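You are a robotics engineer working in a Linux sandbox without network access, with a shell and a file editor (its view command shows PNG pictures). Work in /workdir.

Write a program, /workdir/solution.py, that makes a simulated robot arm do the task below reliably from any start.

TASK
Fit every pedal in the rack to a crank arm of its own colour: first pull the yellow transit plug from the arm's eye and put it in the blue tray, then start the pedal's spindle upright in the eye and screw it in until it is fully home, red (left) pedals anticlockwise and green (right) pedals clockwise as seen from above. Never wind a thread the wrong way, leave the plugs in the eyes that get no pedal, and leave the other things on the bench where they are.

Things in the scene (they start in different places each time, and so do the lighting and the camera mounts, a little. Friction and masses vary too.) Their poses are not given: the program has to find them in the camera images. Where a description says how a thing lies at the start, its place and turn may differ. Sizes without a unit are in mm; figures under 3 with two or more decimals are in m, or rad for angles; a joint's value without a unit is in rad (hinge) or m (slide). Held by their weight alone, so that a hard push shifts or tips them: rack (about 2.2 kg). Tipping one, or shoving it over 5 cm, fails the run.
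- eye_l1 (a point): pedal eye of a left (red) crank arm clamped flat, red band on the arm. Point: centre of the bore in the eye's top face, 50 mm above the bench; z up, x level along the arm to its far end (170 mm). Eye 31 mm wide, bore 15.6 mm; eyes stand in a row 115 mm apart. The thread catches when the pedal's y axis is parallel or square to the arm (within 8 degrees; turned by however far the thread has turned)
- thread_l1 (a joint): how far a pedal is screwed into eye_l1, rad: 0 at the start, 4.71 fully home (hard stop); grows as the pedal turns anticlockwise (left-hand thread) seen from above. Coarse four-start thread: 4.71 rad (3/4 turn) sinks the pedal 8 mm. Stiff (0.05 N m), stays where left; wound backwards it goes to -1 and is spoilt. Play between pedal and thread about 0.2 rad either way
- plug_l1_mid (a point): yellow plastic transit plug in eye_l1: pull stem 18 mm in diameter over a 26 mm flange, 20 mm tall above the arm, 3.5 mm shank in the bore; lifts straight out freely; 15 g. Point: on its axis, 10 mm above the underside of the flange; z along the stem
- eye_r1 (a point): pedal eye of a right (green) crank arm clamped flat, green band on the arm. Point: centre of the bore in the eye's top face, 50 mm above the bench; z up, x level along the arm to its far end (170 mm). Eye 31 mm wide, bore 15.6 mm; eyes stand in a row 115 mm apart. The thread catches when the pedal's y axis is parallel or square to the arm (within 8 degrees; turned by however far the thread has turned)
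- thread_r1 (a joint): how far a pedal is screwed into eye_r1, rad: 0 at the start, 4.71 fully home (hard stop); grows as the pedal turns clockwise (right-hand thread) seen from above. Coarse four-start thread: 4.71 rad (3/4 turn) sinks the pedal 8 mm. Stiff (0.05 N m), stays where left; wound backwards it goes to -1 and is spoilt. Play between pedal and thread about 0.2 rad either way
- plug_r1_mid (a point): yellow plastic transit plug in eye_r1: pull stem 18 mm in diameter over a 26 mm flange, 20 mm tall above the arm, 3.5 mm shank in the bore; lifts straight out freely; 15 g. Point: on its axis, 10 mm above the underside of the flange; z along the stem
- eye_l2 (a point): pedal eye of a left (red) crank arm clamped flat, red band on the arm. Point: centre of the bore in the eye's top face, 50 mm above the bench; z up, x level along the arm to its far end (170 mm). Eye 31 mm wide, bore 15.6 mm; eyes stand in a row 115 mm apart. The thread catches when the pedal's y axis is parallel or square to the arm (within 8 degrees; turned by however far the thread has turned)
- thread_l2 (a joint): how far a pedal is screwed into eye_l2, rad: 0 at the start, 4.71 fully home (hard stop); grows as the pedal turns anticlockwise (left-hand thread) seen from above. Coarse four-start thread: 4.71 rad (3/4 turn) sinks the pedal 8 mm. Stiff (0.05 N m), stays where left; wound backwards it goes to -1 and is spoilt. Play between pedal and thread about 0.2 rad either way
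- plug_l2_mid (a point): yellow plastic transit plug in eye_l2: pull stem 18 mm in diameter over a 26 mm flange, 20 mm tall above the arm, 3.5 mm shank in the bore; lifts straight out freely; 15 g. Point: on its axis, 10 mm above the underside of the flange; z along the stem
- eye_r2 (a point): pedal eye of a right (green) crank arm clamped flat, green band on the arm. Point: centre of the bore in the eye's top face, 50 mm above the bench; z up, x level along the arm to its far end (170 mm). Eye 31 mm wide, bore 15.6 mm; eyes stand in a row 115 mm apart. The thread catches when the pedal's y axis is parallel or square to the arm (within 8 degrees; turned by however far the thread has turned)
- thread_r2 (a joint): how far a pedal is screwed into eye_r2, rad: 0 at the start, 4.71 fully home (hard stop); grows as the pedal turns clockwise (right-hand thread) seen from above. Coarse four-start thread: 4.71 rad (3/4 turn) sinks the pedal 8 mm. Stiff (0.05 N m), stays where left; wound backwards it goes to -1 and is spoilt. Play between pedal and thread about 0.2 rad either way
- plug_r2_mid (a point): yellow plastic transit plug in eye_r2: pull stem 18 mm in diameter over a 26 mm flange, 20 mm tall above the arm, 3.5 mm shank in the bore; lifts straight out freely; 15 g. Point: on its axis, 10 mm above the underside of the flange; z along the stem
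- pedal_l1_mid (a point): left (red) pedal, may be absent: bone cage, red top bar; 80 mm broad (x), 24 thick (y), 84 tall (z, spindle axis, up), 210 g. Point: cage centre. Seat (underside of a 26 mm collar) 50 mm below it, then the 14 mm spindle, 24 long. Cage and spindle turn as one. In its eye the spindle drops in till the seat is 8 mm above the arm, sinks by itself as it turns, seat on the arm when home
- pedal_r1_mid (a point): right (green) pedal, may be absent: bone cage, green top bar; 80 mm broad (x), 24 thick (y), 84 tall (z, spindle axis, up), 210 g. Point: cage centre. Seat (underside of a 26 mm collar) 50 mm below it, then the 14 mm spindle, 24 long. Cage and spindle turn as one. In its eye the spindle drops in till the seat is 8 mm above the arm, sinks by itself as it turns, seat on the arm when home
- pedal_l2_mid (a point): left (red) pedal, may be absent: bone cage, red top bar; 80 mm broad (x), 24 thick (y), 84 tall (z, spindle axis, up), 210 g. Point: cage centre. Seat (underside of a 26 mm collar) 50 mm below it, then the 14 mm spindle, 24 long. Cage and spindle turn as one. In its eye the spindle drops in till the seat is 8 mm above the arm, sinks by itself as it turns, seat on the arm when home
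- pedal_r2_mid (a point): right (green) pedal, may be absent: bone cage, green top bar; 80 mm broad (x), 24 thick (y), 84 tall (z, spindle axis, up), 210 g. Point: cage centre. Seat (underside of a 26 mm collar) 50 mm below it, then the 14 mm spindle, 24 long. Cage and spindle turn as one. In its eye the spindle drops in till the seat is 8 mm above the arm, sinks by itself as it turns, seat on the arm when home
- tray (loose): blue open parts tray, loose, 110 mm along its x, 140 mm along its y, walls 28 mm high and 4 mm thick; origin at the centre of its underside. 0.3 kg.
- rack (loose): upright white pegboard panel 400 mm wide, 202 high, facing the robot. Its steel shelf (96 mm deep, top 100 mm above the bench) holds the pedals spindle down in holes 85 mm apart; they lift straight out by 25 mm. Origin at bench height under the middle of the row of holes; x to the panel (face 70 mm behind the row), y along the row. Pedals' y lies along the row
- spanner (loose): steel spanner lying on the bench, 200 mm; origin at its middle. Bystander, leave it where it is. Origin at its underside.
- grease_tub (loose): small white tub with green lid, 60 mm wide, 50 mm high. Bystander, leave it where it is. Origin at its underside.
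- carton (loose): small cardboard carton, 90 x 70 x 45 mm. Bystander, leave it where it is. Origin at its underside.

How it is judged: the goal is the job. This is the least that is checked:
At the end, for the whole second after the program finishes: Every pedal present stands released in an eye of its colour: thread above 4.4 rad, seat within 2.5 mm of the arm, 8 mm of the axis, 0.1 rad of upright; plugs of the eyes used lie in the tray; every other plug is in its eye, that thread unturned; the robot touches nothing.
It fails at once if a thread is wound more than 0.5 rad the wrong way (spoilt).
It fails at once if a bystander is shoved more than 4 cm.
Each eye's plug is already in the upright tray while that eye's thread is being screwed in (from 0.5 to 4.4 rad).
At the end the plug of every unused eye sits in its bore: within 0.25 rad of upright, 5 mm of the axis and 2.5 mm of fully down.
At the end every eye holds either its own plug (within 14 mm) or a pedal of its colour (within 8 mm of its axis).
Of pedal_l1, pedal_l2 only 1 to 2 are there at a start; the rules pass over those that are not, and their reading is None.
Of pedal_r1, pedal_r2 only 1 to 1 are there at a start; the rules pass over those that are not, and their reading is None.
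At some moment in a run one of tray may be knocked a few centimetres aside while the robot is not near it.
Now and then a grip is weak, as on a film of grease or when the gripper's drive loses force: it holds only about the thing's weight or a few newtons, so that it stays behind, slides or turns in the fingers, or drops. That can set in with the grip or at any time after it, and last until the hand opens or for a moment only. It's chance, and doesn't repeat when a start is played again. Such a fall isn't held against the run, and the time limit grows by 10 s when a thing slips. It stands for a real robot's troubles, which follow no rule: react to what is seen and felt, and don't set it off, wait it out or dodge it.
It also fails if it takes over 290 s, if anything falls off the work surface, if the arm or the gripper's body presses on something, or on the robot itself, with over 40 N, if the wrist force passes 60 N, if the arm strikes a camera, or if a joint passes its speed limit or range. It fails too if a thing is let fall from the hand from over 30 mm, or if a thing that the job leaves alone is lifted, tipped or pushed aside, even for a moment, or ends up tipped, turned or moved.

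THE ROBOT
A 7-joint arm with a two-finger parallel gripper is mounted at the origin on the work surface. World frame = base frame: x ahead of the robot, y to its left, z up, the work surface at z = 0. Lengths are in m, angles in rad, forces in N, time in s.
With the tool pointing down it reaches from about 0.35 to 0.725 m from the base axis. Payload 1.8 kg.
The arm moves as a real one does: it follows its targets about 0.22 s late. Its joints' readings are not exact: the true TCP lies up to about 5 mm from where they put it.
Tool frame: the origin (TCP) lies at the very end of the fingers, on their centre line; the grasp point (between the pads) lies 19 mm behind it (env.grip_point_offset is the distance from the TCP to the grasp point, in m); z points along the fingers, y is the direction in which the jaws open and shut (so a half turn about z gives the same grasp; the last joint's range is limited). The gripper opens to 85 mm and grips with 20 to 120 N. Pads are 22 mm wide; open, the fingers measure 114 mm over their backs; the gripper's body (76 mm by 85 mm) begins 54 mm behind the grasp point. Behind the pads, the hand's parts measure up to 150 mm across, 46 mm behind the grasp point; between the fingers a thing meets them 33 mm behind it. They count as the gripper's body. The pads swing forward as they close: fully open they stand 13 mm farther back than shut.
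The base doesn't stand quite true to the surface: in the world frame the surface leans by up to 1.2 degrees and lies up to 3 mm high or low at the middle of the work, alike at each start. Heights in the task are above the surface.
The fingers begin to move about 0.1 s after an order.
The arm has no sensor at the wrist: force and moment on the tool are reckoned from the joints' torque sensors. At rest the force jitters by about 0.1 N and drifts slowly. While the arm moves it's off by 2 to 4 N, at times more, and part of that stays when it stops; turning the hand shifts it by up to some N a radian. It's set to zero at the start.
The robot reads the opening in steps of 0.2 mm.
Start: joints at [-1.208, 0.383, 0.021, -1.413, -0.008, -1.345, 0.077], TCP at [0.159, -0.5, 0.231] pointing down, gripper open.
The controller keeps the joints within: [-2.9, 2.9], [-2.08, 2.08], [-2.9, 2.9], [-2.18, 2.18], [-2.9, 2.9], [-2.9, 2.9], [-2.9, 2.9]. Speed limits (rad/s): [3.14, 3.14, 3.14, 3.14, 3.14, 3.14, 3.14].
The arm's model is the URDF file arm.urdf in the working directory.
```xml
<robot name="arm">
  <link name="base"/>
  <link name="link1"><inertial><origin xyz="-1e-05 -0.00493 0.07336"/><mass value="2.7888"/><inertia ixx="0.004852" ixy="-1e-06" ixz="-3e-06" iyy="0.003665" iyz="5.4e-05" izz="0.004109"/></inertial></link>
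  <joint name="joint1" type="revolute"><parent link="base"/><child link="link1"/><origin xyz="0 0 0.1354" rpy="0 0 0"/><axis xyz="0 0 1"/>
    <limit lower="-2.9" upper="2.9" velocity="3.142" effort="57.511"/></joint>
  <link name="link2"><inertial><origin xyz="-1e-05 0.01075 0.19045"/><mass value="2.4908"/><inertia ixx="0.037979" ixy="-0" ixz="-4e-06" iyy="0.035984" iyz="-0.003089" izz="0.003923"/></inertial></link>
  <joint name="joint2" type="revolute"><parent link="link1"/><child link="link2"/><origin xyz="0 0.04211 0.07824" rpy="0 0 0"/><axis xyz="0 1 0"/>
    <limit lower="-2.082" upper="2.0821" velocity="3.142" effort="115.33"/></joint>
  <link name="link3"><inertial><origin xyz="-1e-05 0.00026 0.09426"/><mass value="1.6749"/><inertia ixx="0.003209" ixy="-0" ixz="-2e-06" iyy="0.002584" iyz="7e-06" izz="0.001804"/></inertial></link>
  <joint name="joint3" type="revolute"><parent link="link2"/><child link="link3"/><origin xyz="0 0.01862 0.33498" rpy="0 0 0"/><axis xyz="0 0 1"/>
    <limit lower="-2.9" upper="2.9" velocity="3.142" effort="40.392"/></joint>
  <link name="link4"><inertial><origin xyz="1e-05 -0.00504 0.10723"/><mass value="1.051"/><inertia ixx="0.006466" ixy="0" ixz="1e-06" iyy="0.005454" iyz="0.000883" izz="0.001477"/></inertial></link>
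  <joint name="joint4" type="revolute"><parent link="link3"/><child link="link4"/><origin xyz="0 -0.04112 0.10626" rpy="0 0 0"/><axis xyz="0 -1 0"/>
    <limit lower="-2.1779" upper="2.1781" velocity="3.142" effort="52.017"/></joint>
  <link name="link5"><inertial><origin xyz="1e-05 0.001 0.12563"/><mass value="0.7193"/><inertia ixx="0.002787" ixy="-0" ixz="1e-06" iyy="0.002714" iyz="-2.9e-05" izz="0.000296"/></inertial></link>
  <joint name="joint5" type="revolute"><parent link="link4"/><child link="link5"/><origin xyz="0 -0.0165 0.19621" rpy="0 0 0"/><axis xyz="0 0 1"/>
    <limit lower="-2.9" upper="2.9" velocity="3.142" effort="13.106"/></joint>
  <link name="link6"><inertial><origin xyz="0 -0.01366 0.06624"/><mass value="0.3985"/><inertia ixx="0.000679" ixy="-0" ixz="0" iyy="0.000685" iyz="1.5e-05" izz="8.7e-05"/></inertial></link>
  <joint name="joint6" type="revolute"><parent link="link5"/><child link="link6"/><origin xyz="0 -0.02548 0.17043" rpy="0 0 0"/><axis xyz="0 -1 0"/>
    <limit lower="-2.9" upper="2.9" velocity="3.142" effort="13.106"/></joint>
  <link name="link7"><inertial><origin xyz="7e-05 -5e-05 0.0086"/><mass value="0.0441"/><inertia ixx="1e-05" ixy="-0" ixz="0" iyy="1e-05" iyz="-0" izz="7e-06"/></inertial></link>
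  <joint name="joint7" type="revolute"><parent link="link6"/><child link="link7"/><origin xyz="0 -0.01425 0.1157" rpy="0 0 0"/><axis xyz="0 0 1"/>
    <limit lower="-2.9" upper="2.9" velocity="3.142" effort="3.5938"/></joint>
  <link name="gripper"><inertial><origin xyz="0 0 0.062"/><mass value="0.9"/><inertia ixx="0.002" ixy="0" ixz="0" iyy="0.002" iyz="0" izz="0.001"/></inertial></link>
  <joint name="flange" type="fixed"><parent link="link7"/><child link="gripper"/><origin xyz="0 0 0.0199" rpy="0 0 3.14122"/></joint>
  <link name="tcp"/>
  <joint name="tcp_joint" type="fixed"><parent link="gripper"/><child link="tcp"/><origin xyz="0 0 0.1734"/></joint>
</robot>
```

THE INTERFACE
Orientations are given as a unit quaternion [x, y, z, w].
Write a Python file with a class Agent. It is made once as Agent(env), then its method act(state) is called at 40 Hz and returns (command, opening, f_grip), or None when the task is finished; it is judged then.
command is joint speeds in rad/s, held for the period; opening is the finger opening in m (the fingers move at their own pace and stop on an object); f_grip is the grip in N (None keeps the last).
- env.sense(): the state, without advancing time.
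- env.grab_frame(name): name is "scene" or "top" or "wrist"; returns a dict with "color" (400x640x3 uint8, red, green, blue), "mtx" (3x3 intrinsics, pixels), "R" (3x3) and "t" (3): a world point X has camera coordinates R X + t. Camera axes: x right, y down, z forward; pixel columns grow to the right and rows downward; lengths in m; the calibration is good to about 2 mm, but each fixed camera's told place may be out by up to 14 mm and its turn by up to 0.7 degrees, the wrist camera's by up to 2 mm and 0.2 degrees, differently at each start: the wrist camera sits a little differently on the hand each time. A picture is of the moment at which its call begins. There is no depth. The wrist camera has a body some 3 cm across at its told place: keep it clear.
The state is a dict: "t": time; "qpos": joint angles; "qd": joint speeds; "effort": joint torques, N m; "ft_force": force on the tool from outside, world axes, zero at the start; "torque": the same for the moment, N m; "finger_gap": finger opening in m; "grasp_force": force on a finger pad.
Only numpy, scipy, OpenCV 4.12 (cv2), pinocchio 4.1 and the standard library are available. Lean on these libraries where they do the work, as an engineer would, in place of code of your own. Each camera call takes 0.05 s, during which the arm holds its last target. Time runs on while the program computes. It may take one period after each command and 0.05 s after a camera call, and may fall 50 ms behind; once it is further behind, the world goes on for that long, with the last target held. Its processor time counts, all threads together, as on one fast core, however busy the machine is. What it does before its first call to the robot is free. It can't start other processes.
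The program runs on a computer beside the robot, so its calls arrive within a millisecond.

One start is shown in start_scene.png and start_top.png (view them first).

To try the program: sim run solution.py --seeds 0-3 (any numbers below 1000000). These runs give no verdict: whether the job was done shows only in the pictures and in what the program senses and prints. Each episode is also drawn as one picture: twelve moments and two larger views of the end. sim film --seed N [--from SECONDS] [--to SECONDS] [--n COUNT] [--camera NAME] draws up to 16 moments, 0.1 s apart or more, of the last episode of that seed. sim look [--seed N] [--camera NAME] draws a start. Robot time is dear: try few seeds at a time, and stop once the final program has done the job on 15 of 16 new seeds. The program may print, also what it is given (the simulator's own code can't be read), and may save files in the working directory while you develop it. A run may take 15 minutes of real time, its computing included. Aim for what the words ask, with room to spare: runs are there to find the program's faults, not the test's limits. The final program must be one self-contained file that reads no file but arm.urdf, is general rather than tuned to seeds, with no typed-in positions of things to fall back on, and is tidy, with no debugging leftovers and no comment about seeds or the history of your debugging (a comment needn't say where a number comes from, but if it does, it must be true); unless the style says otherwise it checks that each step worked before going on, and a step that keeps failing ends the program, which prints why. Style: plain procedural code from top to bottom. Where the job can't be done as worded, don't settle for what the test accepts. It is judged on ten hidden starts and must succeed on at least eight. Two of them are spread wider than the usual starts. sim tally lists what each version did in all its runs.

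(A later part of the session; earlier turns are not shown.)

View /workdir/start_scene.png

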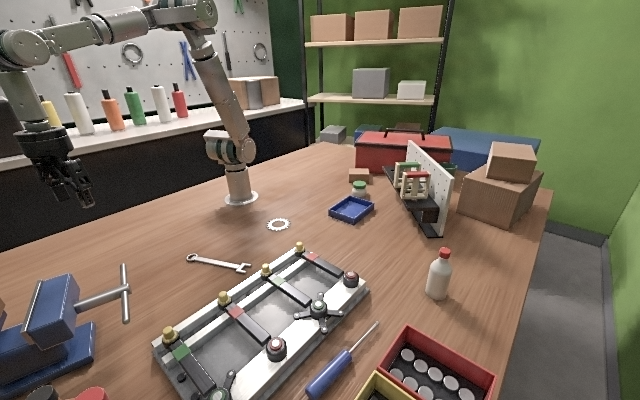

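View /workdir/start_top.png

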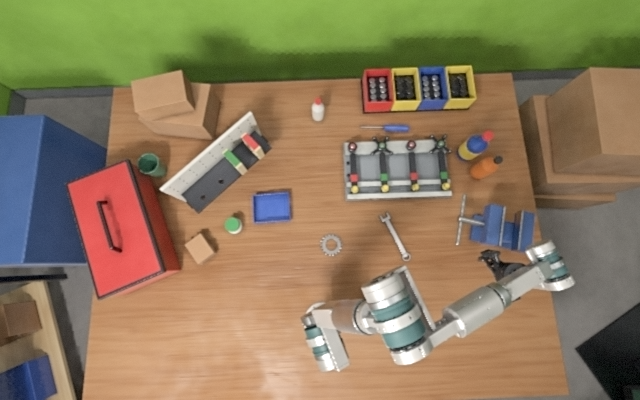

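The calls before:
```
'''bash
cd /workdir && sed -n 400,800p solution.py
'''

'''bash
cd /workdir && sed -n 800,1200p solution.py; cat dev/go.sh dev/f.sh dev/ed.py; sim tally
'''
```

```text
            normals = along[:, ::-1] * [-1, 1] / (np.linalg.norm(along, axis=1)[:, None] + 1e-9)
            found.append(sharpen(view, points + 0.5 * normals, normals)[::1 + len(points) // 80])
    return found


def in_frame(view, outline):
    return np.all((outline > 2) & (outline < np.array(view.rgb.shape[1::-1]) - 3))


def patches(view, colour, z, pale=False):
    """Every whole patch of a colour as a rectangle on the level z: centre, length, width and direction."""
    cam = camera(view)
    found = []
    for outline in trace(view, colour_mask(view, colour, pale)):
        level = on_level(cam, outline, z).astype(np.float32)
        xy, (a, b), degrees = cv2.minAreaRect(level)
        if in_frame(view, outline) and a * b > 0:
            found.append(SimpleNamespace(xy=np.array(xy), length=max(a, b), width=min(a, b), colour=colour,
                                         yaw=np.radians(degrees + 90 * (b > a)),
                                         area=area_of(level), fill=area_of(level) / (a * b)))
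    return found


def silhouette(cam, points):
    corners = project(cam, points)
    return corners[cv2.convexHull(corners.astype(np.float32), returnPoints=False)[:, 0]]


def edge_error(cam, points, outline):
    """Signed pixel distance of an outline from the silhouette of a convex body."""
    hull = silhouette(cam, points)
    normals = (np.roll(hull, -1, axis=0) - hull)[:, ::-1] * [1, -1]
    normals /= np.linalg.norm(normals, axis=1)[:, None] + 1e-12
    return (outline @ normals.T - np.sum(normals * hull, axis=1)).max(axis=1)


def area_of(outline):
    return cv2.contourArea(outline.astype(np.float32))


def outline_near(view, colour, pale, hull, margin):
    """Outline of the largest patch of a colour within `margin` pixels of a silhouette, or None."""
    window = (hull + box((-margin, margin), (-margin, margin), (0,))[:, None, :2]).reshape(-1, 2)
    mask = cv2.fillConvexPoly(np.zeros(view.rgb.shape[:2], np.uint8), cv2.convexHull(window.round().astype(np.int32)), 1)
    return max(trace(view, mask & colour_mask(view, colour, pale)), key=area_of, default=None)


def whole_outline(view, colour, points):
    """Outline of a body that is seen whole, and alone, near where it is expected; or None."""
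    hull = silhouette(camera(view), points)
    for pale in (False, True):
        outline = outline_near(view, colour, pale, hull, 18)
        if outline is not None and in_frame(view, outline) and abs(area_of(outline) / area_of(hull) - 1) < 0.2:
            return outline
    return None


def fit(errors, guess, sigma, start=None):
    """Robust least squares on pixel errors, with a prior of width sigma round the guess."""
    guess, sigma = np.asarray(guess, float), np.asarray(sigma, float)

    def residuals(u):
        pixels = errors(guess + u * sigma)
        return np.r_[pixels / (1 + (pixels / 0.6) ** 2) ** 0.3, u]

    first = np.zeros(len(guess)) if start is None else (start - guess) / sigma
    step = least_squares(lambda u: residuals(first + u), np.zeros(len(guess)), ftol=1e-4, max_nfev=50).x
    best = guess + sigma * (first + step)
    return best, np.median(np.abs(errors(best)))


def locate(view, thing, shapes, sigma):
    """Correct the x, y, z and yaw of an upright thing that has one of `shapes`. False if it is not there."""
    cam = camera(view)
    fits = []
    for shape, pale in product(shapes, (False, True)):
        at = thing.at
        # The narrow second window cuts off things of the same colour behind this one.
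        for margin in (25, 3):
            outline = outline_near(view, thing.colour, pale, silhouette(cam, apply(pose(*at), shape)), margin)
            if outline is None:
                break
            at, _ = fit(lambda v: edge_error(cam, apply(pose(*v), shape), outline), thing.at, sigma, at)
        else:
            hull = silhouette(cam, apply(pose(*at), shape))
            rim = np.concatenate([np.linspace(a, b, int(np.linalg.norm(b - a) / 3), endpoint=False)
                                  for a, b in zip(hull, np.roll(hull, -1, axis=0))])
            misfit = np.mean([min(3.0, abs(cv2.pointPolygonTest(outline.astype(np.float32), tuple(p), True)))
                              for p in rim])
            strain = np.sum(((at - thing.at) / sigma) ** 2)
            if misfit < 1.3 and strain < 50:
                fits.append((misfit + 0.02 * strain + 0.03 * pale, at, shape))
    if fits:
        _, thing.at, thing.shape = min(fits, key=lambda f: f[0])
    return bool(fits)


def plugs_in(view, z):
    return [p.xy for p in patches(view, "yellow", z) if 0.012 < p.width and p.length < 0.055]


def bands_in(view, pale):
    return [p.xy for colour in THREAD_SENSE for p in patches(view, colour, EYE_Z, pale)
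            if 0.015 < p.width and p.length < 0.055]


def find_row(view):
    """Middle of the row of eyes and the direction of the arms, from four plugs or four bands; or None."""
    for marks, offset in ((plugs_in(view, EYE_Z + 0.008), 0.0),
                          (bands_in(view, False), BAND_X), (bands_in(view, True), BAND_X)):
        rows = []
        for a, b in combinations(marks, 2):
            inner = [np.linalg.norm(marks - (a + (b - a) * k / 3), axis=1).min() for k in (1, 2)]
            if abs(np.linalg.norm(b - a) - 3 * EYE_PITCH) < 0.025 and max(inner) < 0.012:
                yaw = outward(bearing(b - a) + np.pi / 2, a + b)
                rows.append(np.r_[(a + b) / 2 - offset * heading(yaw), yaw])
        if rows:
            return min(rows, key=lambda row: np.linalg.norm(row[:2]))
    return None


def eye_place(row, index):
    return np.r_[row[:2] + heading(row[2] + np.pi / 2) * (index - 1.5) * EYE_PITCH, EYE_Z, row[2]]


def find_pedals(view, slack, pale=False):
    """What may be pedals standing at the height of the rack's shelf, told by their coloured top bars."""
    bars = [p for colour in THREAD_SENSE for p in patches(view, colour, SHELF_Z + PEDAL_TOP, pale)
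            if 0.066 - slack < p.length < 0.080 + slack and abs(p.width - 0.028) < slack and p.fill > 0.6
            and p.length > 1.35 * p.width and 0.3 < np.linalg.norm(p.xy) < 0.78]
    return [SimpleNamespace(colour=p.colour, at=np.r_[p.xy, SHELF_Z, outward(p.yaw, p.xy)]) for p in bars]


def find_tray(view):
    trays = [p for pale in (False, True) for p in patches(view, "blue", TRAY_RIM, pale)
             if np.abs([p.width, p.length] - 2 * TRAY_HALF).max() < 0.02 and np.linalg.norm(p.xy) < 0.75]
    if not trays:
        return None
    tray = max(trays, key=lambda p: p.fill - 10 * np.abs([p.width, p.length] - 2 * TRAY_HALF).max())
    return np.r_[tray.xy, 0.0, tray.yaw + np.pi / 2]


def foot_row(view, expected):
    """Image row of a held pedal's foot: an edge where it is expected, else the first strong one; or None."""
    rows = expected[1] + np.arange(14, -14, -0.25)
    strip = sample(view, np.dstack(np.meshgrid(expected[0] + np.arange(-12, 13), rows)))
    contrast = np.linalg.norm(strip[6:] - strip[:-6], axis=2).mean(axis=1)
    peaks = find_peaks(contrast, height=9.0, prominence=3.0)[0]
    near = peaks[np.abs(rows[peaks + 3] - expected[1]) < 2.2]
    if len(near):
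        return rows[near[contrast[near].argmax()] + 3]
    strong = peaks[contrast[peaks] > max(15.0, 0.25 * contrast.max())]
    return rows[strong[0] + 3] if len(strong) else None


def see_held_pedal(view, pedal):
    """Pose in the hand of the pedal between the fingers, or None if it cannot be made out.

    The top bar gives its place. The foot of the cage, far down the pedal, gives its lean.
    """
    K, T = camera(view)
    cam = K, np.linalg.inv(hand_pose(view.q)) @ T
    slot = silhouette(cam, box((-0.06, 0.06), (-0.013, 0.013), (0.0, 0.038)))
    outline = outline_near(view, pedal.colour, True, slot, 0)
    if outline is None:
        return None
    outline = outline[outline[:, 1] < project(cam, PALM_EDGE)[0, 1]]
    if len(outline) < 30:
        return None
    # The bar's sides lie in the fingers' shade, and count for less than its near end.
    weights = np.where(outline[:, 1] < outline[:, 1].min() + 3, 1.0, 0.3)

    def held(v):
        return pose(*v) @ pose(z=-PEDAL_TOP)

    def foot(v):
        return project(cam, apply(held(v), PEDAL_FOOT))[0]

    def bar_errors(v):
        return weights * edge_error(cam, apply(held(v), pedal.shape), outline)

    # It is taken to lean as it did before, unless its foot is found elsewhere.
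    before = vector_of(robot.tool @ pose(z=PEDAL_TOP), 0.0)[:5]
    best, error = fit(bar_errors, before, [0.0007, 0.0007, 0.005, 0.01, 0.003])
    if error > 1.5:
        return None
    row = foot_row(view, foot(best))
    if row is not None:
        best, _ = fit(lambda v: np.r_[bar_errors(v), [foot(v)[1] - row] * 30], best, [0.0015, 0.0007, 0.005, 0.01, 0.2])
    return held(best * [1, 0, 1, 0, 1])   # the pads keep it centred and square


def find_cages(view, pedal):
    """Patches that may be a loose pedal: outline, middle on the bench and direction of the top bar."""
    cam, bar = camera(view), colour_mask(view, pedal.colour)
    mask = cv2.morphologyEx(bar | colour_mask(view, "bone", True), cv2.MORPH_CLOSE, np.ones((5, 5)))
    others = [apply(pose(*other.at), CAGE) for other in scene.pedals if other is not pedal]
    cages = []
    for outline in trace(view, mask):
        level = on_level(cam, outline, 0.02)
        inside = cv2.fillPoly(np.zeros_like(bar), [outline.round().astype(np.int32)], 1) & bar
        if (0.002 < area_of(level) < 0.018 and inside.sum() > 100
                and 0.05 < inside.sum() / area_of(outline) < 0.6
                and all(np.mean(edge_error(cam, other, outline) < 3) < 0.5 for other in others)):
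            xy = np.array(cv2.minAreaRect(level.astype(np.float32))[0])
            top = on_level(cam, np.median(np.argwhere(inside)[:, ::-1], axis=0)[None], 0.02)[0]
            cages.append(SimpleNamespace(cam=cam, outline=outline, xy=xy, top=bearing(top - xy)))
    return cages


def cage_pose(cages):
    """Pose of a loose pedal from its outlines in several views, or None if they do not fit one."""
    def placed(v, lie):
        return pose(*v[:3]) @ pose(yaw=v[3], pitch=v[4], roll=v[5]) @ lie @ pose(z=-CAGE_MID)

    fits = []
    for height, lie in ((CAGE_HALF[1], pose(yaw=np.pi / 2, roll=np.pi / 2)), (CAGE_HALF[0], pose(pitch=np.pi / 2))):
        best, error = fit(lambda v: np.concatenate([edge_error(c.cam, apply(placed(v, lie), CAGE), c.outline)
                                                    for c in cages]),
                          np.r_[cages[-1].xy, height, cages[-1].top, 0, 0], [0.05, 0.05, 0.05, 1, 1, 1])
        fits.append((error, placed(best, lie)))
    error, T = min(fits, key=lambda f: f[0])
    return T if error < 1.2 else None


# ------------------------------------------------------------------ survey

def calibrate(views, row, eyes):
    """Fit the calibration and the place of the row of eyes to all the wrist views at once."""
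    sightings = [(i, k, shape, whole_outline(view, eye.colour, apply(pose(*eye.at), shape)))
                 for i, view in enumerate(views) for k, eye in enumerate(eyes) for shape in (BAND, HUB_RING)]
    sightings = [sighting for sighting in sightings if sighting[3] is not None]
    if len(sightings) < 8:
        raise Failed("the wrist camera sees too little of the cranks")

    def errors(v):
        cams = [camera(view, v[:-3]) for view in views]
        places = [pose(*eye_place(v[-3:], k)) for k in range(len(eyes))]
        return np.concatenate([edge_error(cams[i], apply(places[k], shape), outline[::3])
                               for i, k, shape, outline in sightings])

    best, error = fit(errors, np.r_[robot.cal, row], np.r_[CAL_SIGMA, 0.03, 0.03, 0.2])
    print(f"calibrated on {len(sightings)} sightings, median error {error:.2f} px")
    if error > 0.8:
        raise Failed("the wrist views do not agree with each other")
    robot.cal = best[:-3]
    for k, eye in enumerate(eyes):
        eye.at = eye_place(best[-3:], k)


def survey_cranks(row):
    """Look at the cranks from several sides and heights, and calibrate on them. Returns the eyes."""
    yield from travel(row[:2], CLEAR_Z, row[2], CLEAR_Z)
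    views = [(yield from look())]
    row = find_row(views[0])
    if row is None:
        raise Failed("the wrist camera does not see the row of four eyes")
    eyes = [SimpleNamespace(at=eye_place(row, k), plugged=True) for k in range(4)]

    def redness(eye):
        spots = box(BAND_X + np.linspace(-0.006, 0.006, 3), np.linspace(-0.006, 0.006, 3), (0.0,))
        red, green, _ = sample(views[0], project(camera(views[0]), apply(pose(*eye.at), spots))[None]).mean(axis=(0, 1))
        return red - green

    for eye, colour in zip(sorted(eyes, key=redness), ("green", "green", "red", "red")):
        eye.colour = colour

    quarter = np.pi / 2
    for ahead, along, z, turn in ((0.05, -0.02, 0.20, quarter), (0.01, -0.05, 0.11, quarter), (0.02, 0.0, 0.11, 0.0),
                                  (0.01, 0.06, 0.11, -quarter), (0.05, 0.06, 0.20, -quarter)):
        yield from travel(apply(pose(*row[:2], 0, row[2]), np.array([ahead, along, 0])), z, row[2] + turn, 0.0)
        views.append((yield from look()))
    calibrate(views, row, eyes)
    yield from align_target()
    return eyes


def survey_rack(guesses):
    """Look along the rack, then from straight above at all that may be a pedal. Returns the pedals."""
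    middle = np.median([guess.at for guess in guesses], axis=0)
    yaw, seen, pedals, tried = middle[3], [], [], []
    for along in (-0.09, 0.0, 0.09):
        xy = middle[:2] - 0.03 * heading(yaw) + along * heading(yaw + np.pi / 2)
        yield from travel(within_reach(xy), 0.31, yaw, CLEAR_Z)
        view = yield from look()
        seen += find_pedals(view, 0.009) + find_pedals(view, 0.009, pale=True)
    seen.sort(key=lambda guess: -sum(np.linalg.norm(guess.at[:2] - other.at[:2]) < 0.01 for other in seen))
    for guess in seen + guesses:
        place = guess.at
        if pedals:
            # The first pedal found fixes the row of holes that the others must stand in.
            row = pose(*pedals[0].at)
            x, y, _ = apply(np.linalg.inv(row), place[:3])
            if abs(x) > 0.04 or abs(y) > 3.5 * RACK_PITCH:
                continue
            place = np.r_[apply(row, np.array([0, RACK_PITCH * round(y / RACK_PITCH), 0])), pedals[0].at[3]]
        if np.linalg.norm(place[:2]) < 0.725 and all(np.linalg.norm(place[:2] - xy) > 0.04 for xy in tried):
            tried.append(place[:2])
            if (yield from stands_at(guess, place)):
                pedals.append(guess)
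    if {pedal.colour for pedal in pedals} != set(THREAD_SENSE):
        raise Failed("the rack does not show a pedal of each colour")
    return pedals


def assign(pedals, eyes):
    """Give each pedal the nearest free eye of its colour."""
    free = sorted(eyes, key=lambda eye: np.linalg.norm(eye.at[:2]))
    for pedal in pedals:
        pedal.eye = next((eye for eye in free if eye.colour == pedal.colour), None)
        if pedal.eye is None:
            raise Failed(f"there is no eye left for a {pedal.colour} pedal")
        free = [eye for eye in free if eye is not pedal.eye]


# ------------------------------------------------------------------- plugs

def within_reach(xy):
    radius = np.linalg.norm(xy)
    return xy * np.clip(radius, 0.36, 0.64) / radius


def search_spots():
    """Places from which to look for a thing that fell from the hand."""
    yaw = bearing(robot.lost_at)
    for ahead, aside in ((-0.05, 0.0), (-0.05, 0.15), (-0.05, -0.15), (-0.2, 0.0), (0.1, 0.0)):
        yield within_reach(robot.lost_at + ahead * heading(yaw) + aside * heading(yaw + np.pi / 2)), yaw


def in_tray(xy):
    tray = scene.tray
    return np.all(np.abs((xy - tray.at[:2]) @ pose(*tray.at)[:2, :2]) < TRAY_HALF)


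def look_at_tray():
    """Find the tray afresh, as it may have been knocked. Returns the yellow patches in it."""
    tray = scene.tray
    for z in (0.215, 0.26, 0.31):
        yield from travel(tray.at[:2] - 0.04 * heading(tray.hand_yaw), z, tray.hand_yaw, 0.215)
        view = yield from look()
        at = find_tray(view)
        if at is not None:
            tray.at = at
            return [p for p in patches(view, "yellow", 0.015) if in_tray(p.xy)]
    raise Failed("the tray cannot be seen")


def tray_has_gained():
    """Look whether the tray holds one more plug than it did."""
    tray = scene.tray
    area = sum(p.area for p in (yield from look_at_tray()))
    gained = area > tray.plug_area + 0.35 * np.pi * PLUG_RADIUS ** 2
    if gained:
        tray.plug_area = area
    return gained


def put_in_tray():
    """Set the held plug down where the hand is clearest of the walls, the other plugs and the rack."""
    tray = scene.tray
    others = yield from look_at_tray()
    to_tray, to_rack = np.linalg.inv(pose(*tray.at)), np.linalg.inv(pose(*scene.rack))

    def merit(place):
        hand = pose(*place)
        walls = (TRAY_HALF - 0.004 - np.abs(apply(to_tray @ hand, FINGERS)[:, :2])).min()
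        rack = -0.042 - apply(to_rack @ hand, HAND[HAND[:, 2] < 0.19])[:, 0].max()
        plugs = [np.linalg.norm(np.maximum(np.abs((p.xy - place[:2]) @ hand[:2, :2]) - FINGERS[-1, :2], 0))
                 - PLUG_RADIUS for p in others]
        # With clearance enough, a spot near an end of the tray leaves most room for the next plug.
        return min(0.008, walls, 0.4 * rack, np.linalg.norm(place[:2]) - NEAREST, *plugs) + 0.05 * abs((to_tray @ hand)[1, 3])

    spots = apply(pose(*tray.at), box(np.linspace(-0.03, 0.03, 7), np.linspace(-0.04, 0.04, 9), (0.0,)))
    yaws = tray.hand_yaw + np.linspace(-0.5, 0.5, 5)
    x, y, _, yaw = max((np.r_[spot, yaw] for spot in spots for yaw in yaws), key=merit)
    yield from travel((x, y), 0.05, yaw, 0.20)
    yield from lower(0.019, 0.04, 6.0)
    yield from open_hand(gap() + 0.012)
    yield from move(z=0.10)


def find_stray_plug():
    """Middle of a plug that is neither in a plugged eye nor in the tray, from two views of it."""
    plugged = [eye.at[:2] for eye in scene.eyes if eye.plugged]

    def strays(view, z):
        cam = camera(view)
        return [xy for xy in plugs_in(view, z) if not in_tray(xy) and np.linalg.norm(xy) < 0.73
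                and all(np.linalg.norm(on_level(cam, project(cam, np.r_[xy, z][None]), EYE_Z + 0.008) - place) > 0.016
                        for place in plugged)]

    for xy, yaw in search_spots():
        yield from travel(xy, CLEAR_Z, yaw, CLEAR_Z)
        seen = strays((yield from look()), 0.03)
        for guess in sorted(seen, key=lambda xy: np.linalg.norm(xy - robot.lost_at))[:2]:
            rays = []
            for back in (0.08, 0.0):
                yield from travel(guess - back * heading(yaw), 0.13, yaw, 0.13)
                view = yield from look()
                near = [xy for xy in strays(view, 0.03) if np.linalg.norm(xy - guess) < 0.035]
                if near:
```

```text
                if near:
                    guess = min(near, key=lambda xy: np.linalg.norm(xy - guess))
                    rays.append((camera(view), project(camera(view), np.r_[guess, 0.03][None])))
            if len(rays) == 2:
                return fit(lambda p: np.concatenate([(project(cam, p[None]) - pixel)[0] for cam, pixel in rays]),
                           np.r_[guess, 0.03], [0.1] * 3)[0]
    raise Failed("a fallen plug cannot be found")


def stray_grasps(middle):
    """Hand places (x, y, z, yaw) for a fallen plug, those clearest of the tray and the cranks first."""
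    tray, eyes = scene.tray, scene.eyes
    steps = np.linspace(-1, 1, 40)
    walls = np.r_[box((-1, 1), steps, (0,)), box(steps, (-1, 1), (0,))] * np.r_[TRAY_HALF, 0]
    arm = box(0.085 + 0.1 * steps, (-0.014, 0.0, 0.014), (0.0,))
    obstacles = np.concatenate([apply(pose(*tray.at), walls)] + [apply(pose(*eye.at), arm) for eye in eyes])

    def clearance(place):
        fingers = apply(pose(*place), FINGERS * [1, 1.15, 1])
        return min(0.012, cdist(fingers[:, :2], obstacles[:, :2]).min()) - 0.3 * np.linalg.norm(place[:2] - middle[:2])

    places = [np.r_[middle[:2] + shift * heading(yaw), max(middle[2] - 0.007, 0.006), yaw]
              for yaw in eyes[0].at[3] - np.arange(12) * np.pi / 12 + 0.25 * np.pi for shift in (0.0, -0.005, 0.005)]
    return sorted(places, key=clearance, reverse=True)


def pick_plug(eye, tried):
    """Grasp the plug of an eye, in the eye or wherever it fell. True if it is in the hand."""
    yield from travel(eye.at[:2], 0.11, eye.at[3], 0.21)
    view = yield from look()
    locate(view, eye, [BAND], [0.002, 0.002, 0.0003, 0.002])
    if eye.plugged or any(np.linalg.norm(xy - eye.at[:2]) < 0.007 for xy in plugs_in(view, EYE_Z + 0.008)):
        eye.plugged = False
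        yield from move(eye.at[:2], EYE_Z + PLUG_GRASP_Z)
    else:
        middle = yield from find_stray_plug()
        grasps = stray_grasps(middle)
        place = next((g for g in grasps if all(abs(wrap(g[3] - yaw, np.pi)) > 0.2 for yaw in tried)), grasps[0])
        tried.append(place[3])
        yield from travel(place[:2], middle[2] + 0.04, place[3], 0.11)
        yield from settle()
        if (yield from lower(place[2], 0.025, 5.0)):
            if tool_vector(robot.q)[2] > middle[2] + 0.003:
                return False
            yield from move(z=tool_vector(robot.q)[2] + 0.004)
    yield from settle()
    yield from close_hand(PLUG_GRIP)
    yield from move(z=0.11)
    return 0.012 < gap() < 0.037


def remove_plug(eye):
    robot.lost_at, tried = eye.at[:2], []
    for _ in range(TRIES + 1):
        yield from open_hand(PLUG_OPENING)
        try:
            if (yield from pick_plug(eye, tried)):
                yield from put_in_tray()
        except Dropped:
            print("the plug slipped from the fingers")
        yield from open_hand(PLUG_OPENING)
        if (yield from tray_has_gained()):
            print(f"the plug of a {eye.colour} eye is in the tray")
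            return
    raise Failed("a plug could not be brought to the tray")


# ------------------------------------------------------------------ pedals

def holds_pedal():
    return 0.019 < gap() < 0.027


def grasp_pedal(pedal):
    """From above an upright pedal, go down and close on its top bar. True if it is in the hand."""
    yield from move(pedal.at[:2], pedal.at[2] + PEDAL_TOP + 0.010, pedal.at[3])
    if not (yield from move(z=pedal.at[2] + PEDAL_GRASP_Z, speed=0.08)):
        return False
    yield from settle()
    pedal.free_force = force()
    yield from close_hand(PEDAL_GRIP)
    robot.tool = pose(z=-PEDAL_GRASP_Z)
    return holds_pedal()


def track_pedal(pedal):
    """Measure how the pedal lies in the hand, and steer its frame from now on."""
    view = yield from look()
    check_grip()
    held = see_held_pedal(view, pedal) if holds_pedal() and robot.tool[2, 2] > 0.85 else None
    if held is not None:
        robot.tool = held
    pedal.at = tool_vector(view.q)[:4]


def release_pedal(pedal):
    yield from open_hand(PEDAL_OPENING)
    yield from move(z=pedal.at[2] + PEDAL_TOP + 0.025)


def stands_at(pedal, place):
    """Look whether the pedal stands upright at a place, and if so measure it from straight above."""
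    yaw = place[3]
    for _ in range(2):
        yield from travel(place[:2], CLEAR_Z, yaw, CLEAR_Z)
        view = yield from look()
        bars = [p for p in patches(view, pedal.colour, place[2] + PEDAL_TOP)
                if p.length > 0.045 and p.fill > 0.75 and np.linalg.norm(p.xy - place[:2]) < 0.02]
        turn = wrap(bars[0].yaw - yaw, np.pi) if bars else 0.0
        yaw += turn
        if abs(turn) < 0.15:
            break
    pedal.at = np.r_[place[:3], yaw]
    return locate(view, pedal, BARS, [0.005, 0.005, 0.002, 0.2])


def lift_from_rack(pedal):
    """Grasp the pedal below the hand and lift it clear of the shelf. If it slides, put it back: False."""
    home = pedal.at.copy()
    if (yield from grasp_pedal(pedal)):
        yield from move(z=SHELF_Z + SPINDLE + 0.014)
        yield from track_pedal(pedal)
        if pedal.at[2] > SHELF_Z + SPINDLE + 0.006:
            return True
        yield from move(home[:2], yaw=home[3])
        yield from lower(SHELF_Z, 0.02, 5.0)
    print(f"the {pedal.colour} pedal did not come with the hand")
    pedal.at = home
    yield from release_pedal(pedal)
    return False


def carry_to_eye(pedal):
    """Draw the pedal out in front of the rack, and keep in front of it on the way to the eye."""
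    eye, z, rack = pedal.eye, SHELF_Z + SPINDLE + 0.016, pose(*scene.rack)
    here, there = apply(np.linalg.inv(rack), np.array([pedal.at[:3], eye.at[:3]]))
    for along in [here[1]] + [there[1]] * int(there[0] > -0.11):
        yield from travel(apply(rack, np.array([-0.12, along, 0])), z, scene.rack[3], 0.0)
    yield from travel(eye.at[:2], z - 0.010, eye.at[3], 0.0)


def start_spindle(pedal):
    """Lower the spindle into the bore, feeling round the expected spot if it lands on the rim."""
    eye = pedal.eye
    rings = [radius * heading(eye.at[3] + k * 2 * np.pi / count + half)
             for radius, count in ((0.0014, 6), (0.0028, 12)) for k in range(count // 2) for half in (0, np.pi)]
    yield from track_pedal(pedal)
    yield from move(eye.at[:2], eye.at[2] + SPINDLE + 0.008)
    yield from align_target()
    for offset in [np.zeros(2)] * 2 + rings:
        yield from move(eye.at[:2] + offset, eye.at[2] + SPINDLE + 0.005)
        yield from settle()
        pedal.free_force = force()
        if not (yield from lower(eye.at[2] + SPINDLE - 0.005, 0.008, 5.0)):
            yield from lower(eye.at[2] + THREAD_DEPTH - 0.004, 0.012, 5.0)
        yield from track_pedal(pedal)
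        if pedal.at[2] < eye.at[2] + THREAD_DEPTH + 0.005:
            return
        print("the spindle is not in the bore yet")
        yield from move(z=eye.at[2] + SPINDLE + 0.005)
    raise Failed("the spindle does not go into the bore")


def find_fallen_pedal(pedal):
    """Pose of a pedal that fell from the hand, from three views of it."""
    for xy, yaw in search_spots():
        yield from travel(xy, 0.28, yaw, CLEAR_Z)
        seen = find_cages((yield from look()), pedal)
        if not seen:
            continue
        guess, cages = min(seen, key=lambda c: np.linalg.norm(c.xy - robot.lost_at)).xy, []
        for back, aside in ((0.06, 0.07), (0.06, -0.07), (0.02, 0.0)):
            yield from travel(within_reach(guess - back * heading(yaw) + aside * heading(yaw + np.pi / 2)),
                              0.21, yaw, 0.21)
            cages += [c for c in find_cages((yield from look()), pedal) if np.linalg.norm(c.xy - guess) < 0.06]
        T = cage_pose(cages) if len(cages) >= 2 else None
        if T is not None:
            return T
    raise Failed(f"the fallen {pedal.colour} pedal cannot be found")


def hand_is_clear(q, pedal):
    """Whether the hand above the fingers keeps off the bench, the cranks, the rack and the other pedals."""
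    points = apply(hand_pose(q), HAND)
    blocks = [(scene.rack, (-0.05, -0.33, -0.1), (0.09, 0.33, 0.11))]
    blocks += [(eye.at, (-0.025, -0.06, -0.05), (0.2, 0.06, 0.012)) for eye in scene.eyes]
    blocks += [(other.at, (-0.05, -0.05, 0), (0.05, 0.05, 0.1)) for other in scene.pedals if other is not pedal]
    for place, low, high in blocks:
        local = apply(np.linalg.inv(pose(*place)), points)
        if np.any(np.all((local > low) & (local < high), axis=1)):
            return False
    return points[:, 2].min() > 0.02


def rescue_plans(pedal, T):
    """Ways to grasp a fallen pedal with the hand leaning, and to stand it up over its eye.

    Each is the pedal's pose in the hand, the opening and four joint paths: over, down, up and across.
    """
    axis = int(abs(T[2, 1]) > abs(T[2, 0]))
    face, up = np.eye(3)[axis] * np.sign(T[2, axis]), np.eye(3)[2]
    tcp = face * (CAGE_HALF[axis] - 0.021) + up * PEDAL_GRASP_Z
    opening = min(0.085, 2 * CAGE_HALF[1 - axis] + 0.02)
    leans = sorted((0.0, 0.2, 0.4, 0.6, 0.75, 0.9, 1.1, 1.3), key=lambda t: max(
        np.pi / 2 - t, np.arccos(T[2, :3] @ (np.cos(t) * face + np.sin(t) * up))))
    for lean, side, unwind, quarters in product(leans, (1, -1), (0, -1, 1), (0, 1, -1, 2, -2, 3, -3)):
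        back, camera_side = np.cos(lean) * face + np.sin(lean) * up, side * (np.sin(lean) * face - np.cos(lean) * up)
        grasp = np.eye(4)
        grasp[:3] = np.c_[camera_side, np.cross(back, camera_side), back, tcp]
        held, here = np.linalg.inv(grasp), tool_vector(robot.q)
        hand = vector_of(T @ grasp, here[3] + 2 * np.pi * unwind)
        near = np.r_[hand[:3] + 0.06 * (T @ grasp)[:3, 2], hand[3:]]
        lying = vector_of(T, 0.0)
        raised = lying + [0, 0, 0.20 - lying[2], 0, 0, 0]
        yaw = lying[3] + wrap(pedal.eye.at[3] - lying[3], np.pi / 2) + quarters * np.pi / 2
        standing = np.r_[pedal.eye.at[:2], 0.18, yaw, 0, 0]
        legs = [(here, np.r_[near[:2], CLEAR_Z, near[3:]], np.eye(4)), (np.r_[near[:2], CLEAR_Z, near[3:]], near, np.eye(4)),
                (near, hand, np.eye(4)), (lying, raised, held), (raised, standing, held),
                (standing, standing - [0, 0, 0.18 - EYE_Z, 0, 0, 0], held)]
        paths = [[robot.q]]
        try:
            for leg in legs:
                paths.append(straight_path(paths[-1][-1], *leg))
        except Failed:
            continue
        if all(hand_is_clear(q, pedal) for path in paths[1:] for q in path[::-3]):
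            yield held, opening, paths[1:-1]


def rescue_pedal(pedal):
    """Pick up a fallen pedal and leave it standing in its eye."""
    T = yield from find_fallen_pedal(pedal)
    yield from travel(within_reach(T[:2, 3]), CLEAR_Z, bearing(T[:2, 3]), CLEAR_Z)
    plan = next(rescue_plans(pedal, T), None)
    if plan is None:
        raise Failed(f"the fallen {pedal.colour} pedal lies where the hand cannot stand it up")
    held, opening, (over, down, reach_in, lift, across) = plan
    yield from open_hand(opening)
    if not ((yield from follow(over)) and (yield from follow(down, 0.15))):
        raise Failed("the arm ran into something on its way to a fallen pedal")
    yield from settle()
    if (yield from follow(reach_in, 0.02, 8.0)):
        yield from settle()
        yield from close_hand(PEDAL_GRIP)
        if abs(gap() - 2 * np.abs(held[1, :3]) @ CAGE_HALF) < 0.004:
            robot.tool = held
            if not ((yield from follow(lift, 0.15)) and (yield from follow(across, 0.2))):
                raise Failed("the arm ran into something with a fallen pedal")
            yield from start_spindle(pedal)
    yield from open_hand(opening)
    yield from withdraw()


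def withdraw():
    """Draw a leaning hand back along its fingers, raise it and point it down again."""
    here = tool_vector(robot.q)
    back = here + np.r_[0.07 * pose(*here)[:3, 2], 0, 0, 0]
    high = np.r_[back[:2], 0.27, back[3:]]
    yield from follow(straight_path(robot.q, here, back, robot.tool), 0.08)
    yield from follow(straight_path(robot.q, back, high, robot.tool))
    xy = within_reach(high[:2])
    upright = solve_joints(pose(*xy, 0.27, bearing(xy)), np.r_[bearing(xy), robot.start[1:6], 0.0])
    yield from follow(np.array([robot.q, upright]))


def turn_stroke(pedal):
    """Turn the held pedal the way of its thread, until it is home or the wrist is wound up.

    The stop takes less torque than the joints can feel, so the turn is ended by its angle.
    """
    sense = THREAD_SENSE[pedal.colour]
    vector = tool_vector(robot.q)
    first_yaw, first_gap = vector[3], gap()
    angle = min(FULL_TURN - pedal.turned, WRIST_RANGE + sense * robot.q[6])
    done, rate = 0.0, 0.0
    while done < angle - 0.001:
        rate = min(1.2, rate + 3 * DT, 0.05 + np.sqrt(4 * (angle - done)))
        done += rate * DT
        change = force() - pedal.free_force
        sinking = rate * THREAD_DEPTH / THREAD_TURN if pedal.turned + done > THREAD_PLAY else 0.0
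        vector[2] += DT * (0.0004 * (change[2] - 3.5) - sinking)
        vector[3] = first_yaw + sense * done
        yield joints_for(vector, robot.q, robot.tool)
        if gap() > first_gap + 0.003 or np.linalg.norm(change) > SAFE_FORCE:
            print("the turn is broken off: the pedal twists in the fingers or binds")
            yield from relax()
            break
    yield from settle()
    pedal.at = tool_vector(np.array(robot.state["qpos"]))[:4]
    pedal.turned += sense * (pedal.at[3] - first_yaw)


def inspect_pedal(pedal):
    """Look down on the released pedal, and correct its height and the count of its turn. False if it leans."""
    eye, expected = pedal.eye, pedal.at[3]
    pedal.at[:2] = eye.at[:2]
    view = yield from look()
    if not any(locate(view, pedal, [pedal.shape], [slack, slack, 0.005, 0.5]) for slack in (0.001, 0.008)):
        return False
    pedal.turned += THREAD_SENSE[pedal.colour] * wrap(pedal.at[3] - expected, np.pi)
    return np.linalg.norm(pedal.at[:2] - eye.at[:2]) < 0.004


def straighten_pedal(pedal):
    """Take hold of a pedal that leans in its eye, set it upright and press it down."""
    yield from open_hand(0.07)
    if not (yield from grasp_pedal(pedal)):
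        raise Failed(f"the {pedal.colour} pedal is no longer in its eye")
    yield from track_pedal(pedal)
    yield from move(pedal.eye.at[:2], speed=0.02)
    yield from settle()
    yield from lower(pedal.eye.at[2], 0.008, 3.0)
    yield from track_pedal(pedal)


def screw_home(pedal):
    eye, sense = pedal.eye, THREAD_SENSE[pedal.colour]
    # The turn is counted from the orientation at which the thread catches.
    pedal.turned = THREAD_PLAY - (THREAD_PLAY - sense * (pedal.at[3] - eye.at[3])) % (np.pi / 2)
    last_height = np.inf
    # A pedal that has slid or turned in the fingers is grasped afresh first.
    holding = holds_pedal() and robot.tool[2, 2] > np.cos(0.06) and robot.tool[2, 3] > -PEDAL_GRASP_Z - 0.01
    for _ in range(2 * TRIES):
        if holding:
            yield from turn_stroke(pedal)
        driven = pedal.turned
        yield from release_pedal(pedal)

        # The same grasp, wound back by half turns until the wrist has room for the rest.
        wrist = sense * (robot.q[6] + tool_vector(robot.q)[3] - pedal.at[3])
        while FULL_TURN - driven > WRIST_RANGE + wrist + 0.05 and wrist + np.pi < WRIST_RANGE + 0.1:
            pedal.at[3] -= sense * np.pi
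            pedal.shape = pedal.shape * [-1, -1, 1]
            wrist += np.pi
        yield from move(eye.at[:2], yaw=pedal.at[3])
        if not (yield from inspect_pedal(pedal)):
            print(f"the {pedal.colour} pedal does not stand straight in its eye")
            yield from straighten_pedal(pedal)
            holding = True
            continue
        height = pedal.at[2] - eye.at[2]
        print(f"{pedal.colour} pedal turned {pedal.turned:.2f} rad, seat {1000 * height:.1f} mm above the arm")
        if driven > FULL_TURN - 0.06 and pedal.turned > FULL_TURN - THREAD_PLAY:
            if height < 0.0023 or last_height - 0.001 < height < 0.003:
                return
            # Still high: the thread may have caught one start late, and then a quarter turn will sink it.
            pedal.turned, last_height = pedal.turned - np.pi / 2, height
        holding = yield from grasp_pedal(pedal)
    raise Failed(f"the {pedal.colour} pedal does not screw home")


def bring_to_eye(pedal):
    """Get the pedal's spindle into its eye, from the rack or from wherever it falls on the way."""
    home, in_eye = pedal.at.copy(), pedal.eye.at + [0, 0, THREAD_DEPTH, 0]
    in_rack, robot.lost_at = True, home[:2]
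    for _ in range(TRIES + 1):
        yield from open_hand(PEDAL_OPENING)
        try:
            in_rack = in_rack and (yield from stands_at(pedal, home))
            if in_rack:
                if (yield from lift_from_rack(pedal)):
                    in_rack = False
                    yield from carry_to_eye(pedal)
                    yield from start_spindle(pedal)
                    return
            elif (yield from stands_at(pedal, in_eye)):
                return
            else:
                yield from rescue_pedal(pedal)
        except Dropped:
            print(f"the {pedal.colour} pedal slipped from the fingers")
            yield from open_hand(PEDAL_OPENING)
            yield from withdraw()
    raise Failed(f"the {pedal.colour} pedal could not be brought to its eye")


# ----------------------------------------------------------------- the job

def do_job():
    top = take_view("top")
    row, tray_at = find_row(top), find_tray(top)
    guesses = find_pedals(top, 0.016) or find_pedals(top, 0.025) or find_pedals(top, 0.025, pale=True)
    if row is None or not guesses or tray_at is None:
        raise Failed("the top camera does not show the cranks, the pedals and the tray")

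    scene.eyes = yield from survey_cranks(row)
    scene.pedals = yield from survey_rack(guesses)
    scene.rack = scene.pedals[0].at.copy()
    assign(scene.pedals, scene.eyes)
    print("pedals in the rack:", ", ".join(pedal.colour for pedal in scene.pedals))

    # Over the tray the hand turns its camera away from the rack.
    hand_yaw = max(scene.rack[3] - 2.3, bearing(tray_at) - 2.1)
    scene.tray = SimpleNamespace(at=tray_at, hand_yaw=hand_yaw, plug_area=0.0)
    yield from travel(within_reach(tray_at[:2]), CLEAR_Z, row[2], CLEAR_Z)
    for pedal in scene.pedals:
        yield from remove_plug(pedal.eye)

    # The eye farthest from the rack comes first, so that no pedal is carried over a fitted one.
    for pedal in sorted(scene.pedals, key=lambda pedal: -np.linalg.norm(pedal.eye.at[:2] - scene.rack[:2])):
        yield from bring_to_eye(pedal)
cd /workdir; cat solution.py dev/tail.py $2 > logged.py; sim run logged.py --seeds $1
grep -v "locate .* True\|plug of a\|  held (\|drawn\|printed:" | cut -c1-150
s=open('/workdir/solution.py').read()
def rep(a,b):
    global s
    assert s.count(a)==1,(s.count(a),a)
    s=s.replace(a,b)
def between(a,b,new):
    global s
    i=s.index(a);j=s.index(b,i);s=s[:i]+new+s[j:]
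def save(): open('/workdir/solution.py','w').write(s)
version 1, probe0.py: 1 runs, on seeds 0; peak wrist force 1 N, highest fall 0 mm, largest shift of a thing to be left alone 0 mm
version 2, probe1.py: 1 runs, on seeds 0; peak wrist force 2 N, highest fall 0 mm, largest shift of a thing to be left alone 0 mm
version 3, probe2.py: 1 runs, on seeds 0; peak wrist force 10 N, highest fall 2 mm, largest shift of a thing to be left alone 0 mm
version 4, logged.py: 2 runs, on seeds 0-1; peak wrist force 13 N, highest fall 1 mm, largest shift of a thing to be left alone 0 mm
version 5, logged.py: 3 runs, on seeds 1-3; peak wrist force 15 N, highest fall 1 mm, largest shift of a thing to be left alone 0 mm
version 6, logged.py: 1 runs, on seeds 3; peak wrist force 23 N, highest fall 114 mm, largest shift of a thing to be left alone 176 mm
version 7, logged.py: 1 runs, on seeds 3; peak wrist force 4 N, highest fall 158 mm, largest shift of a thing to be left alone 0 mm
version 8, logged.py: 1 runs, on seeds 4; peak wrist force 18 N, highest fall 49 mm, largest shift of a thing to be left alone 0 mm
version 9, logged.py: 1 runs, on seeds 5; peak wrist force 16 N, highest fall 156 mm, largest shift of a thing to be left alone 0 mm
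version 10, logged.py: 4 runs, on seeds 5-8; peak wrist force 11 N, highest fall 2 mm, largest shift of a thing to be left alone 0 mm
version 11, logged.py: 6 runs, on seeds 8-13; peak wrist force 10 N, highest fall 2 mm, largest shift of a thing to be left alone 0 mm
version 12, logged.py: 6 runs, on seeds 8-13; peak wrist force 9 N, highest fall 2 mm, largest shift of a thing to be left alone 0 mm
The program as it stands hasn't run.
```

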